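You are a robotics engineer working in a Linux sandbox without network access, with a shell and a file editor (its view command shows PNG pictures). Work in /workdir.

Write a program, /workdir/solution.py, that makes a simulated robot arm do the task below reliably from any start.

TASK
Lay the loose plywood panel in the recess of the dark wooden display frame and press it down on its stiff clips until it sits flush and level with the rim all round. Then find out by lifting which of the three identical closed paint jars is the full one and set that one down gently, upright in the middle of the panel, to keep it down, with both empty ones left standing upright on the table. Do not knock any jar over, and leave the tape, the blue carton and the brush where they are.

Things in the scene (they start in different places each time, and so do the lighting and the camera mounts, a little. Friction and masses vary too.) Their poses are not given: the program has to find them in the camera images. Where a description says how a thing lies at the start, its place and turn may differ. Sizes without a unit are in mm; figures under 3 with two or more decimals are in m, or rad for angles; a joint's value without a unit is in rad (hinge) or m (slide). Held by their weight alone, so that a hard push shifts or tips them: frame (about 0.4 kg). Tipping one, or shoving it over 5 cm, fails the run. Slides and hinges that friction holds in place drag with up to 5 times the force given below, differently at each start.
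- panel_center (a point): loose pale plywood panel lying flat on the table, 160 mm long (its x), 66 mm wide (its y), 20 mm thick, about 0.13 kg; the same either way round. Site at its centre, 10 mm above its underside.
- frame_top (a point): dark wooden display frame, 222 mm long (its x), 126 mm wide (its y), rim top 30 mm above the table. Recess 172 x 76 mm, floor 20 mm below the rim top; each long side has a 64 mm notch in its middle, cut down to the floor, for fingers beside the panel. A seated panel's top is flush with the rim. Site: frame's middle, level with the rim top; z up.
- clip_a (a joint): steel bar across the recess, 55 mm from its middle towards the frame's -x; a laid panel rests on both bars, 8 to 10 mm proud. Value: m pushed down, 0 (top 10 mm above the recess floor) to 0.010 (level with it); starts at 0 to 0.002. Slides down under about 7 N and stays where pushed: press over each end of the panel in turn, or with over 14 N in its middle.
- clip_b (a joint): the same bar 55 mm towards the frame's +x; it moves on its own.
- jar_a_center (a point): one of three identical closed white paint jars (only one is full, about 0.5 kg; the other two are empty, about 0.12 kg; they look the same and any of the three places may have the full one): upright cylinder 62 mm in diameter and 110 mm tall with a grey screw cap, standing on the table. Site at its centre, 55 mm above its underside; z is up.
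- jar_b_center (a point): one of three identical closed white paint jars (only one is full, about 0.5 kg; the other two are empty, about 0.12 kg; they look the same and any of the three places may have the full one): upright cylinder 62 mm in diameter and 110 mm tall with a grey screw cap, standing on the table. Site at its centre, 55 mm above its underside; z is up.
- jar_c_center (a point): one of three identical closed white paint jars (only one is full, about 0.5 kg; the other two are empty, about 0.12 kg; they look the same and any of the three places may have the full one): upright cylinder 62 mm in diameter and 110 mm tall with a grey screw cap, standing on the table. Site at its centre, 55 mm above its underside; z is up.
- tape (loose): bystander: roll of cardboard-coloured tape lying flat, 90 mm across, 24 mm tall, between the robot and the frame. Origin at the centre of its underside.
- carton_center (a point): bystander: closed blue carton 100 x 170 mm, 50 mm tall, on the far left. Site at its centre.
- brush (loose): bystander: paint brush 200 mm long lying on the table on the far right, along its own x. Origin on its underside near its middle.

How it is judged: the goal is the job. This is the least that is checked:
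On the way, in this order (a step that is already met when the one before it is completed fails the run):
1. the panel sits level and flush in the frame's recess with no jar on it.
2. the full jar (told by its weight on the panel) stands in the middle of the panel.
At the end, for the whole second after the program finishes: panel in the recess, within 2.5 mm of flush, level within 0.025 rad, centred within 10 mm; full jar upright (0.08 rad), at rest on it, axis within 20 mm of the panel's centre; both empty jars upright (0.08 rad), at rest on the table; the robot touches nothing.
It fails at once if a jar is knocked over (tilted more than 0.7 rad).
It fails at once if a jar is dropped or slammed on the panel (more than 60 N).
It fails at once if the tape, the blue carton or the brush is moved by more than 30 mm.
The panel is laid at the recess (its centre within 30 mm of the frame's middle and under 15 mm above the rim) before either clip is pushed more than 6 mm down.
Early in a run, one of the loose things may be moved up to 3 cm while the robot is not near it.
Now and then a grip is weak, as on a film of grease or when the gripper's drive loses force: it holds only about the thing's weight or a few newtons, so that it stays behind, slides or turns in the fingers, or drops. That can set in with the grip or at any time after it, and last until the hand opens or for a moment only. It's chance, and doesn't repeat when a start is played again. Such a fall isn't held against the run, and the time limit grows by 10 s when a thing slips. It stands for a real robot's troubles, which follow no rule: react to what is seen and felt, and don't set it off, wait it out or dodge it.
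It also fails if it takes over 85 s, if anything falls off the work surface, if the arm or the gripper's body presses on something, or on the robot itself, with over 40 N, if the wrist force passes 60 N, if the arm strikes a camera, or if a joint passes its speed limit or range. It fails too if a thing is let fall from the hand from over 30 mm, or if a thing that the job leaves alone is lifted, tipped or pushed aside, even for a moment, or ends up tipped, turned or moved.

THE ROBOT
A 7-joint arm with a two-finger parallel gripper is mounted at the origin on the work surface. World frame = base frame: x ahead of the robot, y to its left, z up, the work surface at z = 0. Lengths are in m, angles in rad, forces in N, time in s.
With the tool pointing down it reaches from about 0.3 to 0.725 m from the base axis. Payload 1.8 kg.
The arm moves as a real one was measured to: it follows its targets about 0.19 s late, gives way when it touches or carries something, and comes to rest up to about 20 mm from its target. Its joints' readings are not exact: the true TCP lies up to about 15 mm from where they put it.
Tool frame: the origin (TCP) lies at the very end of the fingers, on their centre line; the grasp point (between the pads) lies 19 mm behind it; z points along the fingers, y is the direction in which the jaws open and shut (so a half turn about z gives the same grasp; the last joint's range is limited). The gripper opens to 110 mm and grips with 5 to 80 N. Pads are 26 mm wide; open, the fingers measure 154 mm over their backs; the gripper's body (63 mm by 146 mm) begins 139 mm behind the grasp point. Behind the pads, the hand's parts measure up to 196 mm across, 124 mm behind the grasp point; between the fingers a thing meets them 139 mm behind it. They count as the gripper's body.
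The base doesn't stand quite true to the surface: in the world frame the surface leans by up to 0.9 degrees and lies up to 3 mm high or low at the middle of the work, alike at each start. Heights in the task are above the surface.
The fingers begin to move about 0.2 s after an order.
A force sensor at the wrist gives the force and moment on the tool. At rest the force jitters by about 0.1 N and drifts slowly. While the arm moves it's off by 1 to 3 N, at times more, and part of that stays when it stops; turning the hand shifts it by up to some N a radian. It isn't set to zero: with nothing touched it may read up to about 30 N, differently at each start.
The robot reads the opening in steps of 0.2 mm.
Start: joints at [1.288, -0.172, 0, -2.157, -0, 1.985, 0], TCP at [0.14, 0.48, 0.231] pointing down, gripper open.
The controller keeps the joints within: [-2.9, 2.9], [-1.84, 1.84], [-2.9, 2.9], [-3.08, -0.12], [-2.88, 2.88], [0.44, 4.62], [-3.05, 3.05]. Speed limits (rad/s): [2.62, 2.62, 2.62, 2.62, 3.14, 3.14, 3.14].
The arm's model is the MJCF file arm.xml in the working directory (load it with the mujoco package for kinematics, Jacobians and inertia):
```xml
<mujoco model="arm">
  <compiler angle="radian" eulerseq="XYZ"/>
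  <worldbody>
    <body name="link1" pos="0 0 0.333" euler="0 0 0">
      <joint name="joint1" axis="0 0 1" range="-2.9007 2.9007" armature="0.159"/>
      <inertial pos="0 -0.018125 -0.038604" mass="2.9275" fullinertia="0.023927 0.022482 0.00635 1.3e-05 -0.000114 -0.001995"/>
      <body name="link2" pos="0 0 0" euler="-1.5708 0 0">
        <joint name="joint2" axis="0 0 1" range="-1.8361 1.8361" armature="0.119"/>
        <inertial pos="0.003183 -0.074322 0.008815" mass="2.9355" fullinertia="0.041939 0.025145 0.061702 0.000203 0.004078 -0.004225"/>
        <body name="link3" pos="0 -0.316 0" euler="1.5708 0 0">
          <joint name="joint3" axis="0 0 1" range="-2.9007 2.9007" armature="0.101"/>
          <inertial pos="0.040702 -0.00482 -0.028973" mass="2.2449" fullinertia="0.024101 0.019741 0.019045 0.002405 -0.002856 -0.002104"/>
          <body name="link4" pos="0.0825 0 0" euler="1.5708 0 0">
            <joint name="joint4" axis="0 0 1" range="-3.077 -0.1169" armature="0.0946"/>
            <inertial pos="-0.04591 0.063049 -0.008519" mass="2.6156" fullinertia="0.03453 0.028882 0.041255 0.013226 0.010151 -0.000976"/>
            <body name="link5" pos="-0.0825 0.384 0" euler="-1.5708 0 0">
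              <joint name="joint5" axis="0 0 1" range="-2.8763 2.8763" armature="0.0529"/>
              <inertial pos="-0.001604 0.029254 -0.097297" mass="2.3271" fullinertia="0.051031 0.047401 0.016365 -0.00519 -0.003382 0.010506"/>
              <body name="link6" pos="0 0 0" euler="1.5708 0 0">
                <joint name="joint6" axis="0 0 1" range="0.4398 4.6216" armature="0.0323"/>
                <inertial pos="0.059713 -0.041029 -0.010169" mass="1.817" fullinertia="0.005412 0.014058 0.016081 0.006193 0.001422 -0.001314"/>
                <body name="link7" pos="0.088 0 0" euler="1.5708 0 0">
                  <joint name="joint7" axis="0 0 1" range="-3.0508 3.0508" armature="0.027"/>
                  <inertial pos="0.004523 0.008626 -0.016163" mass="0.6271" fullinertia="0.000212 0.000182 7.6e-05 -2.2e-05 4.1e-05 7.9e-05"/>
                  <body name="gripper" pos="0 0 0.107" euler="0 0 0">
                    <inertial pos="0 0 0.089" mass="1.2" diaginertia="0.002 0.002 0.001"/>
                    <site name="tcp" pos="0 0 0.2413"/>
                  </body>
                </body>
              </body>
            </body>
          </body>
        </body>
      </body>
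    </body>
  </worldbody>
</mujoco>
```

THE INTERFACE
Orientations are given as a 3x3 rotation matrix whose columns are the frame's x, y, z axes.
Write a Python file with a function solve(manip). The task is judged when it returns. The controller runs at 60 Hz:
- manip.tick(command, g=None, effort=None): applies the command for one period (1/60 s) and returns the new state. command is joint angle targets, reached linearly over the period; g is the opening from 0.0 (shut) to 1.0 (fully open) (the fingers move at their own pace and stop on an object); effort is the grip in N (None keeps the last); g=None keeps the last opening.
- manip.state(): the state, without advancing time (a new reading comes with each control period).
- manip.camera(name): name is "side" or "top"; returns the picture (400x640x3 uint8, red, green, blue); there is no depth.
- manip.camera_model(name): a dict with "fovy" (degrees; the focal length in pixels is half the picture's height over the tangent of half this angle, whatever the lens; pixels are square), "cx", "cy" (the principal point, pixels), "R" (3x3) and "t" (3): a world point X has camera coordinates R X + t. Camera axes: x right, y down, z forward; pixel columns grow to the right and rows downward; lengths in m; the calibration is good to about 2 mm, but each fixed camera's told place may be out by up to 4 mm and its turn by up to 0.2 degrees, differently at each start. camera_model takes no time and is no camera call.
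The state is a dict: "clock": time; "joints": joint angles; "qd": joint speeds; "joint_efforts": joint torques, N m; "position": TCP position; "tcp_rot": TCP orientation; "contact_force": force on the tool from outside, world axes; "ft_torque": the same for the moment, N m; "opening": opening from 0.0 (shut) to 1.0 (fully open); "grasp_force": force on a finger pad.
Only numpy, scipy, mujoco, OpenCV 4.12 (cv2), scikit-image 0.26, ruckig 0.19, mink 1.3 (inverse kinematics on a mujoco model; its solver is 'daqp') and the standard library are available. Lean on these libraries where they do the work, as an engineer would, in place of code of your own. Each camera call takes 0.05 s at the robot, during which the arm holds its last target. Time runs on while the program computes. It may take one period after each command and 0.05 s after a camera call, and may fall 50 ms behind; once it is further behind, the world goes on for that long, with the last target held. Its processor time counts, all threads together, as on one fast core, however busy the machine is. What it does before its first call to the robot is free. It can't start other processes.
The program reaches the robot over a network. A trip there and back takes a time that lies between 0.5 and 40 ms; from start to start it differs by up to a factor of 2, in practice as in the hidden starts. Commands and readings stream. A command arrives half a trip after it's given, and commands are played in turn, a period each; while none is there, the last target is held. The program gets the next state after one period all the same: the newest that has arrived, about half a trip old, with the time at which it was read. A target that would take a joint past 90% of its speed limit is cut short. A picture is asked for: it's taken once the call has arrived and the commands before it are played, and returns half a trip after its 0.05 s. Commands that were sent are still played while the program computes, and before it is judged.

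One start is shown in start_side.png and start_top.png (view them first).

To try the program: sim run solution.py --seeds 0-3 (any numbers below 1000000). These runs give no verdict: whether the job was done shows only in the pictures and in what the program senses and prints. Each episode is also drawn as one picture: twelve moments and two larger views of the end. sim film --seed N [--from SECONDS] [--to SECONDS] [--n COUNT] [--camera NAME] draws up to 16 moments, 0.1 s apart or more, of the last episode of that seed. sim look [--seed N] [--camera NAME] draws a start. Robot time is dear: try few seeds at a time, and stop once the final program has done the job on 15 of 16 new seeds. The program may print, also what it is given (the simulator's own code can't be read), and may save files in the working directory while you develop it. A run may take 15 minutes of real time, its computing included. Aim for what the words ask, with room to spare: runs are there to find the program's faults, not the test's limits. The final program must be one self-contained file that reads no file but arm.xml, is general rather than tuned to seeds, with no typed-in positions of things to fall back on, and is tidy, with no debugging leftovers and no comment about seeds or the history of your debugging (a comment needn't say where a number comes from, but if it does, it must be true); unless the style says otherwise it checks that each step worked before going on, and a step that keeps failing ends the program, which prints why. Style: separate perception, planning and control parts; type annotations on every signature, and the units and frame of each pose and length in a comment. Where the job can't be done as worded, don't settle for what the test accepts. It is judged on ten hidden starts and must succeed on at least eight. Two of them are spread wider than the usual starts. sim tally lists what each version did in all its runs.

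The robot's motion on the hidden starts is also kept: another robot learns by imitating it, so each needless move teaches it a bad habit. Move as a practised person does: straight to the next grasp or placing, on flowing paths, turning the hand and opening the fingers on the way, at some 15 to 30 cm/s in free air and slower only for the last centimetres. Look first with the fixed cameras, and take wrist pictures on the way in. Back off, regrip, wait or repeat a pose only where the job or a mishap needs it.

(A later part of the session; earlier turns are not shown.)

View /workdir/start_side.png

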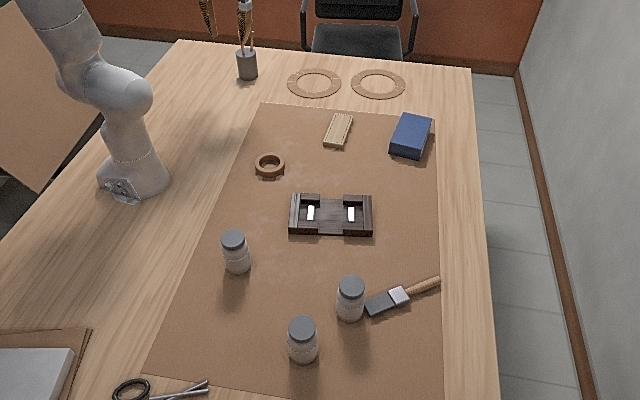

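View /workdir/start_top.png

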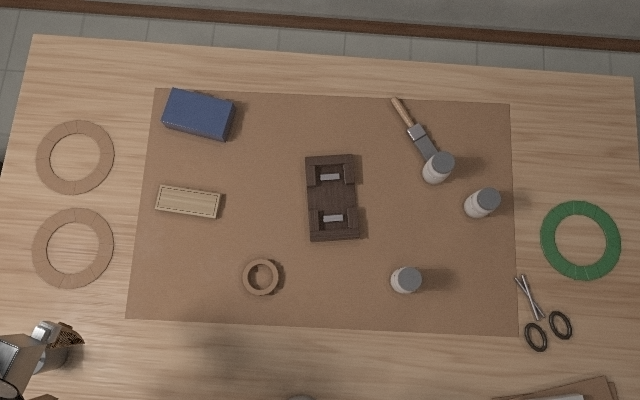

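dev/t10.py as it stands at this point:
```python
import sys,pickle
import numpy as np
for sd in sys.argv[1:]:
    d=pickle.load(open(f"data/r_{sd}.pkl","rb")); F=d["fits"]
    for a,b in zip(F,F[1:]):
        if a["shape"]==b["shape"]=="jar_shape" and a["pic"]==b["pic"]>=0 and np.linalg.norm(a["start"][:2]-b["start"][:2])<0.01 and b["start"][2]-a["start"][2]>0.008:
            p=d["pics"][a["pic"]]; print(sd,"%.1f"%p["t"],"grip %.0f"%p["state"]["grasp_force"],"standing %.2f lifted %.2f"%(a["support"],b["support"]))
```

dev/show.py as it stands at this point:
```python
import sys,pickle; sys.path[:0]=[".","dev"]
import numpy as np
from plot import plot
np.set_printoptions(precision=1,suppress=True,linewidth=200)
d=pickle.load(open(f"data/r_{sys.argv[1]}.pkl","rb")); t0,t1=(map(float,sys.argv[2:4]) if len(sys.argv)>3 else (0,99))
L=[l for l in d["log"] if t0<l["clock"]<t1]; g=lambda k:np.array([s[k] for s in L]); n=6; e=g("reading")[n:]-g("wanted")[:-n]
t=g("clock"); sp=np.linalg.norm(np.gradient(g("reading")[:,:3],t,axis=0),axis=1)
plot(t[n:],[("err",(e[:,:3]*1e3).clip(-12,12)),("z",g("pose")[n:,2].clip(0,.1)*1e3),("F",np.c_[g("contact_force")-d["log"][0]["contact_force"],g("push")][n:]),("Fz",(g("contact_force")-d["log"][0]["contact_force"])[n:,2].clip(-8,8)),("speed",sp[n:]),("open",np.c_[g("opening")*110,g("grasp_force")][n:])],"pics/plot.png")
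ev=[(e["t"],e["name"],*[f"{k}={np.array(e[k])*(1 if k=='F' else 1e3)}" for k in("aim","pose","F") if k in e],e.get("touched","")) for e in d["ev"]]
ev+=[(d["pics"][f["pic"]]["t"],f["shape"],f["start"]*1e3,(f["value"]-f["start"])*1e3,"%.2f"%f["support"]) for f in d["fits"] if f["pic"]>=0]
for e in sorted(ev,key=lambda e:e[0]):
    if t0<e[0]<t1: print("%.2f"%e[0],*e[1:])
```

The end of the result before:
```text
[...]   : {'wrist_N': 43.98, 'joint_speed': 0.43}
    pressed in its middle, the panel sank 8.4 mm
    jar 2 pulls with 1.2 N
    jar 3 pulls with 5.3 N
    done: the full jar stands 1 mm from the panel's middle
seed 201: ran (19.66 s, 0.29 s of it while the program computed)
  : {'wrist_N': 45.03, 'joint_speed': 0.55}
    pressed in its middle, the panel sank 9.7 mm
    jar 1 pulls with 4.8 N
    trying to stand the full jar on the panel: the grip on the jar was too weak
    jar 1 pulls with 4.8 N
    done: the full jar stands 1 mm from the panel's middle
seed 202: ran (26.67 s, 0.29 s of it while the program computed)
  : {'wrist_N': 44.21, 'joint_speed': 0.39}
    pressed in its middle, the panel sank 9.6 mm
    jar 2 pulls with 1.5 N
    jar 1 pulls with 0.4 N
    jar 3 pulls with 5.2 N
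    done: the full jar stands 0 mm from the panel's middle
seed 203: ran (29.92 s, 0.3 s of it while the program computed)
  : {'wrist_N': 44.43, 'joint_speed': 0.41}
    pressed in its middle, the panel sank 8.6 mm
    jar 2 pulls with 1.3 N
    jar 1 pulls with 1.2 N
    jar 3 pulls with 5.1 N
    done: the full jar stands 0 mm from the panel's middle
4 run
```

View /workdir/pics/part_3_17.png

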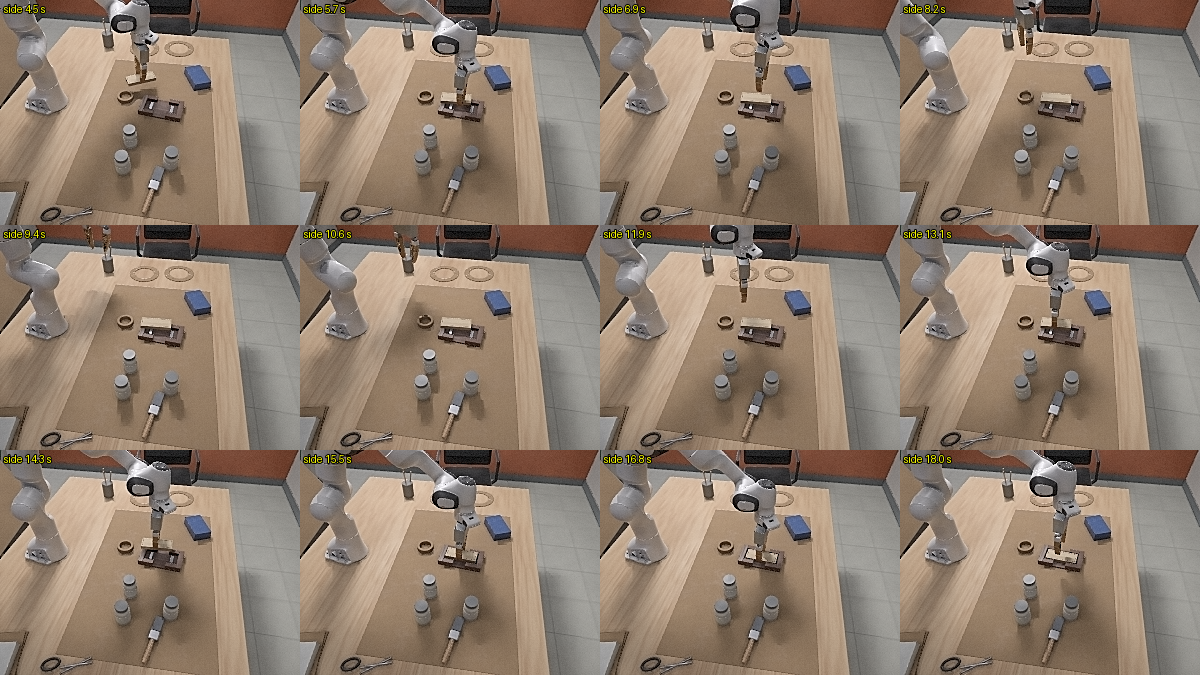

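```bash
cd /workdir && python dev/t10.py 200 201 202 203; cat > dev/grips.py <<'E'
import pickle,sys,numpy as np
for sd in sys.argv[1:]:
    L=pickle.load(open(f"data/r_{sd}.pkl","rb"))["log"]; out=[]; cur=None
    for l in L:
        if l["gcmd"] and 0.35<l["gcmd"]<0.5:
            if cur is None and l["grasp_force"]>30: cur=[]
            if cur is not None: cur.append((l["grasp_force"],l["opening"]*110))
        elif cur is not None:
            c=np.array(cur[3:]); out.append("%.0f/%.0f"%(c[:,0].min(),np.median(c[:5,0]))); cur=None
    print(sd,*out)
E
python dev/grips.py 200 201 202 203; python dev/show.py 202 0 30 >/dev/null; ls -t pics | head -6
```

View /workdir/pics/plot.png

```text
200 11.5 grip 45 standing 0.50 lifted 0.97
200 16.1 grip 45 standing 0.45 lifted 0.77
201 12.0 grip 45 standing 0.90 lifted 0.36
201 14.7 grip 45 standing 0.35 lifted 0.91
202 11.2 grip 45 standing 0.54 lifted 0.68
202 15.8 grip 12 standing 0.42 lifted 0.67
202 20.3 grip 45 standing 0.44 lifted 0.66
203 12.2 grip 45 standing 0.46 lifted 0.75
203 16.9 grip 45 standing 0.45 lifted 0.87
203 21.6 grip 45 standing 0.57 lifted 0.76
200 70/70 45/45 45/45
201 70/70 45/45 45/45
202 10/70 45/45 10/45 45/45
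203 70/70 45/45 45/45 45/45
plot.png
film_152_203.png
film_152_202.png
film_152_201.png
film_152_200.png
part_3_17.png
```

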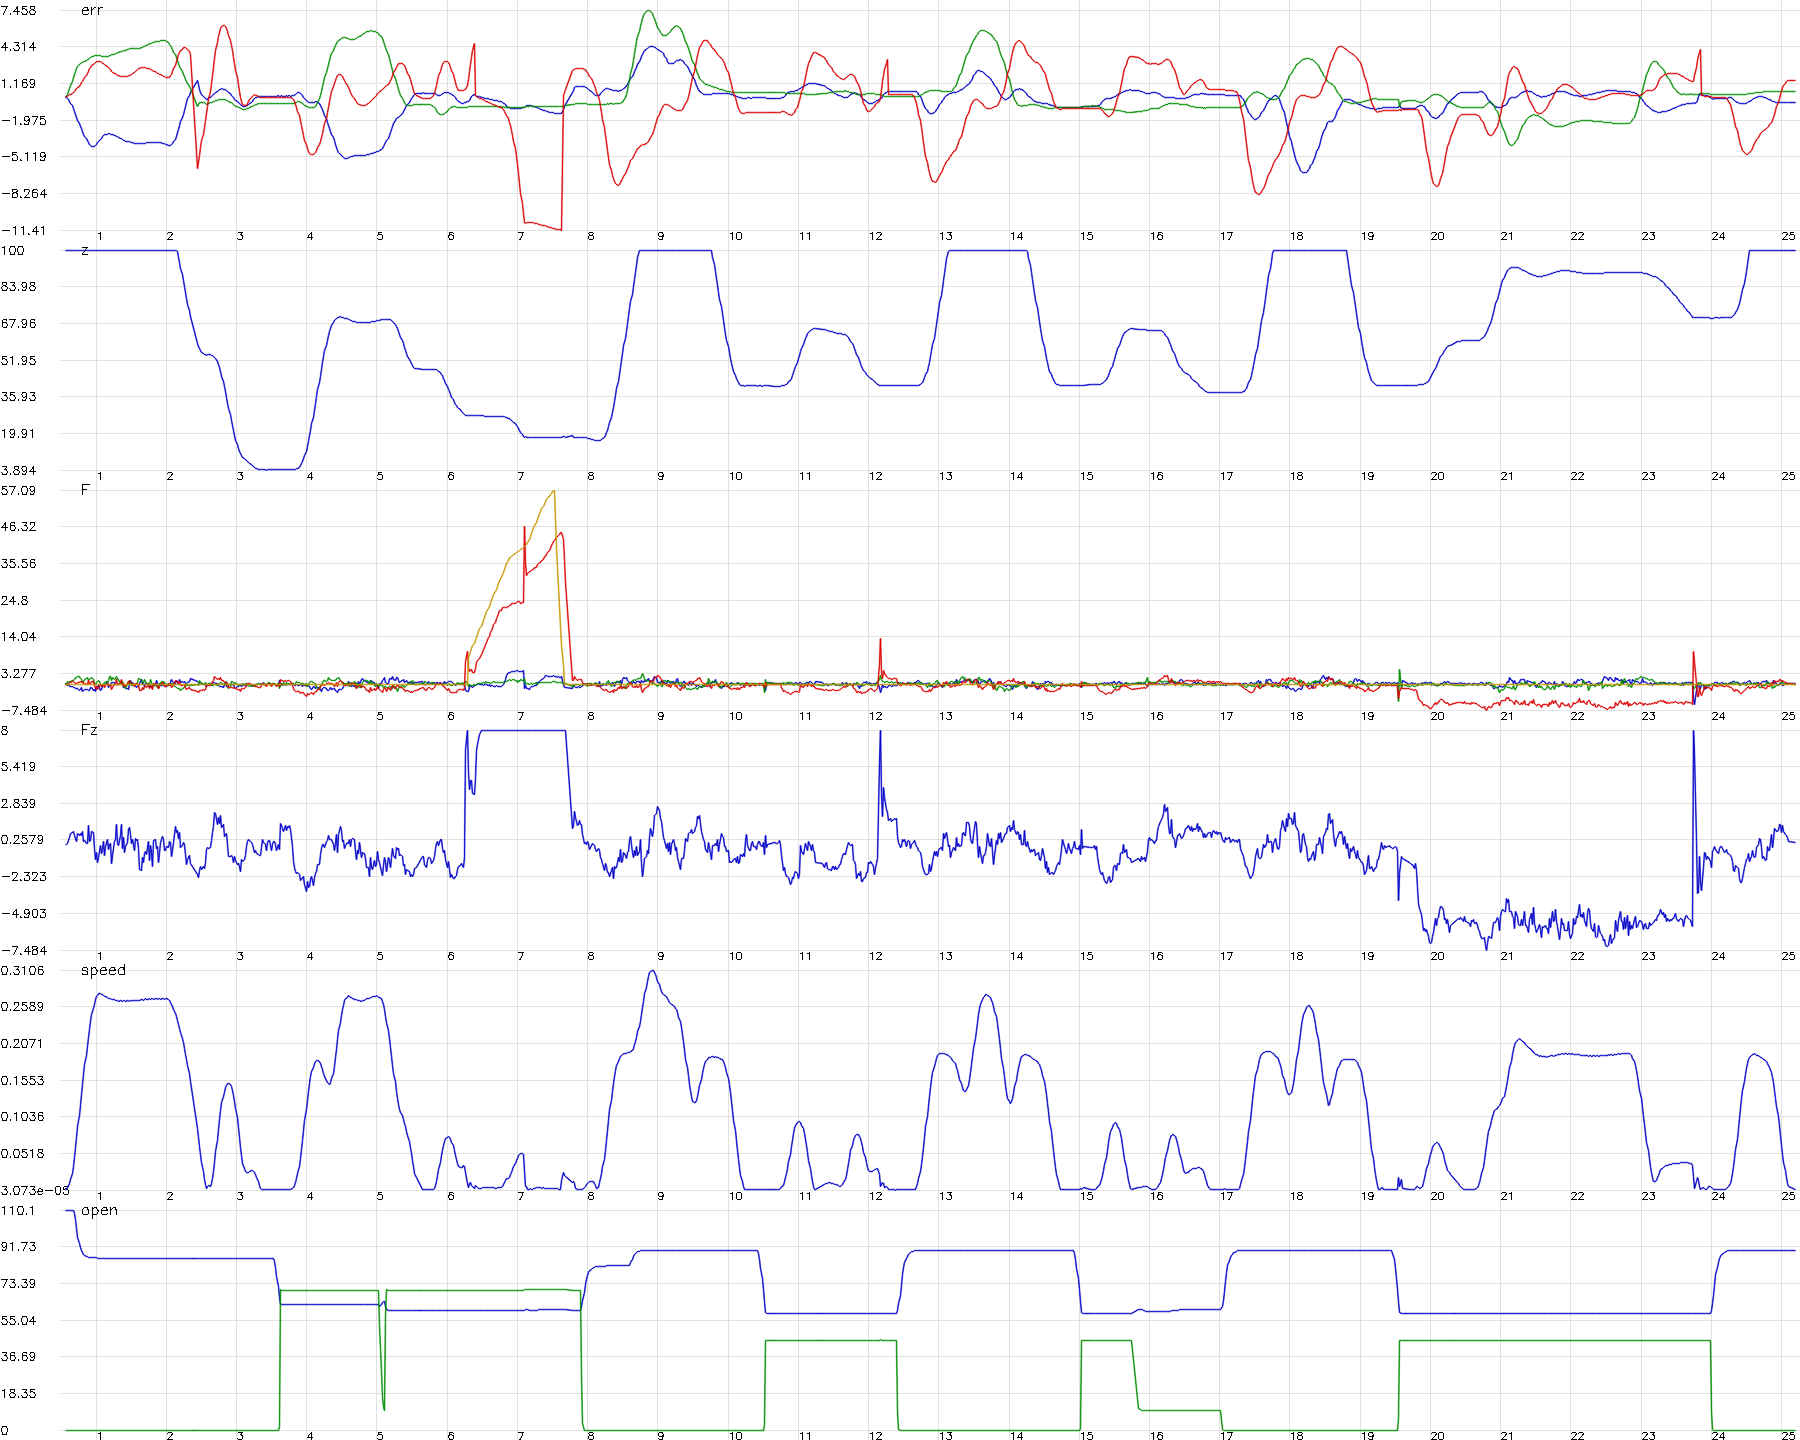

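```bash
cd /workdir && python dev/show.py 201 10 17; python - <<'E'
import sys,pickle; sys.path[:0]=[".","dev"]
import numpy as np, cv2, solution as S
d=pickle.load(open("data/r_201.pkl","rb")); cam=S.Camera(**d["cams"]["side"])
ims=[]
for p in d["pics"]:
    if 10<p["t"]<16:
        u,v=cam.project(np.r_[d["jars"][0][:2],0.06]).astype(int); ims.append(cv2.resize(p["rgb"][v-60:v+60,u-40:u+40],None,fx=4,fy=4))
cv2.imwrite("pics/z1.png",np.hstack(ims)[...,::-1])
E
```

View /workdir/pics/z1.png

```text
11.32 finger [ 525.5  -75.    41.  1869.3    0.     0. ] [-2.6  1.8  0.   0.   0.   0. ] 0.69
11.32 jar_shape [525.6 -74.3   0.    0.    0.    0. ] [-0.3 -0.4  0.   0.   0.   0. ] 0.91
12.01 finger [ 524.1  -74.7   60.9 1870.2    0.     0. ] [-1.1  0.5  0.   0.   0.   0. ] 0.77
12.01 jar_shape [ 639.1 -182.7    0.     0.     0.     0. ] [-0.1 -0.3  0.   0.   0.   0. ] 0.97
12.01 jar_shape [ 515.2 -291.2    0.     0.     0.     0. ] [ 0.1 -0.3  0.   0.   0.   0. ] 0.93
12.01 jar_shape [525.3 -74.7   0.    0.    0.    0. ] [-0.1  0.   0.   0.   0.   0. ] 0.90
12.01 jar_shape [524.9 -74.4  19.9   0.    0.    0. ] [-0.1 -0.   0.   0.   0.   0. ] 0.36
12.63 lower aim=[ 524.6  -74.    42.  1873.9] pose=[ 524.2  -74.8   61.4 1870.6] F=[-2.2  0.   7.1] True
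13.00 finger [ 524.6  -74.4   60.9 1871.5    0.     0. ] [ 4.5 -5.7  0.   0.   0.   0. ] 0.78
13.00 jar_shape [525.1 -74.6   0.    0.    0.    0. ] [ 0.5 -0.4  0.   0.   0.   0. ] 0.92
13.00 jar_shape [ 639. -183.    0.    0.    0.    0.] [ 0.1 -0.   0.   0.   0.   0. ] 0.98
13.00 jar_shape [ 515.4 -291.6    0.     0.     0.     0. ] [0.  0.2 0.  0.  0.  0. ] 0.94
14.02 finger [ 525.7  -75.2   42.5 1871.5    0.     0. ] [-2.1  2.3  0.   0.   0.   0. ] 0.73
14.02 jar_shape [525.6 -75.    0.    0.    0.    0. ] [0.9 0.5 0.  0.  0.  0. ] 0.98
14.71 finger [ 525.7  -74.8   61.4 1871.5    0.     0. ] [-1.6  1.6  0.   0.   0.   0. ] 0.68
14.71 jar_shape [ 639.2 -183.     0.     0.     0.     0. ] [-0.1  0.1  0.   0.   0.   0. ] 0.97
14.71 jar_shape [ 515.4 -291.3    0.     0.     0.     0. ] [-0.3  0.   0.   0.   0.   0. ] 0.95
14.71 jar_shape [526.5 -74.5   0.    0.    0.    0. ] [0. 0. 0. 0. 0. 0.] 0.35
14.71 jar_shape [526.9 -74.3  19.1   0.    0.    0. ] [ 0.  -0.1  0.   0.   0.   0. ] 0.91
16.72 lower aim=[ 609.    28.4   72.  1871.5] pose=[ 608.7   29.2   73.6 1872.8] F=[-1.1  0.3  6.2] True
```

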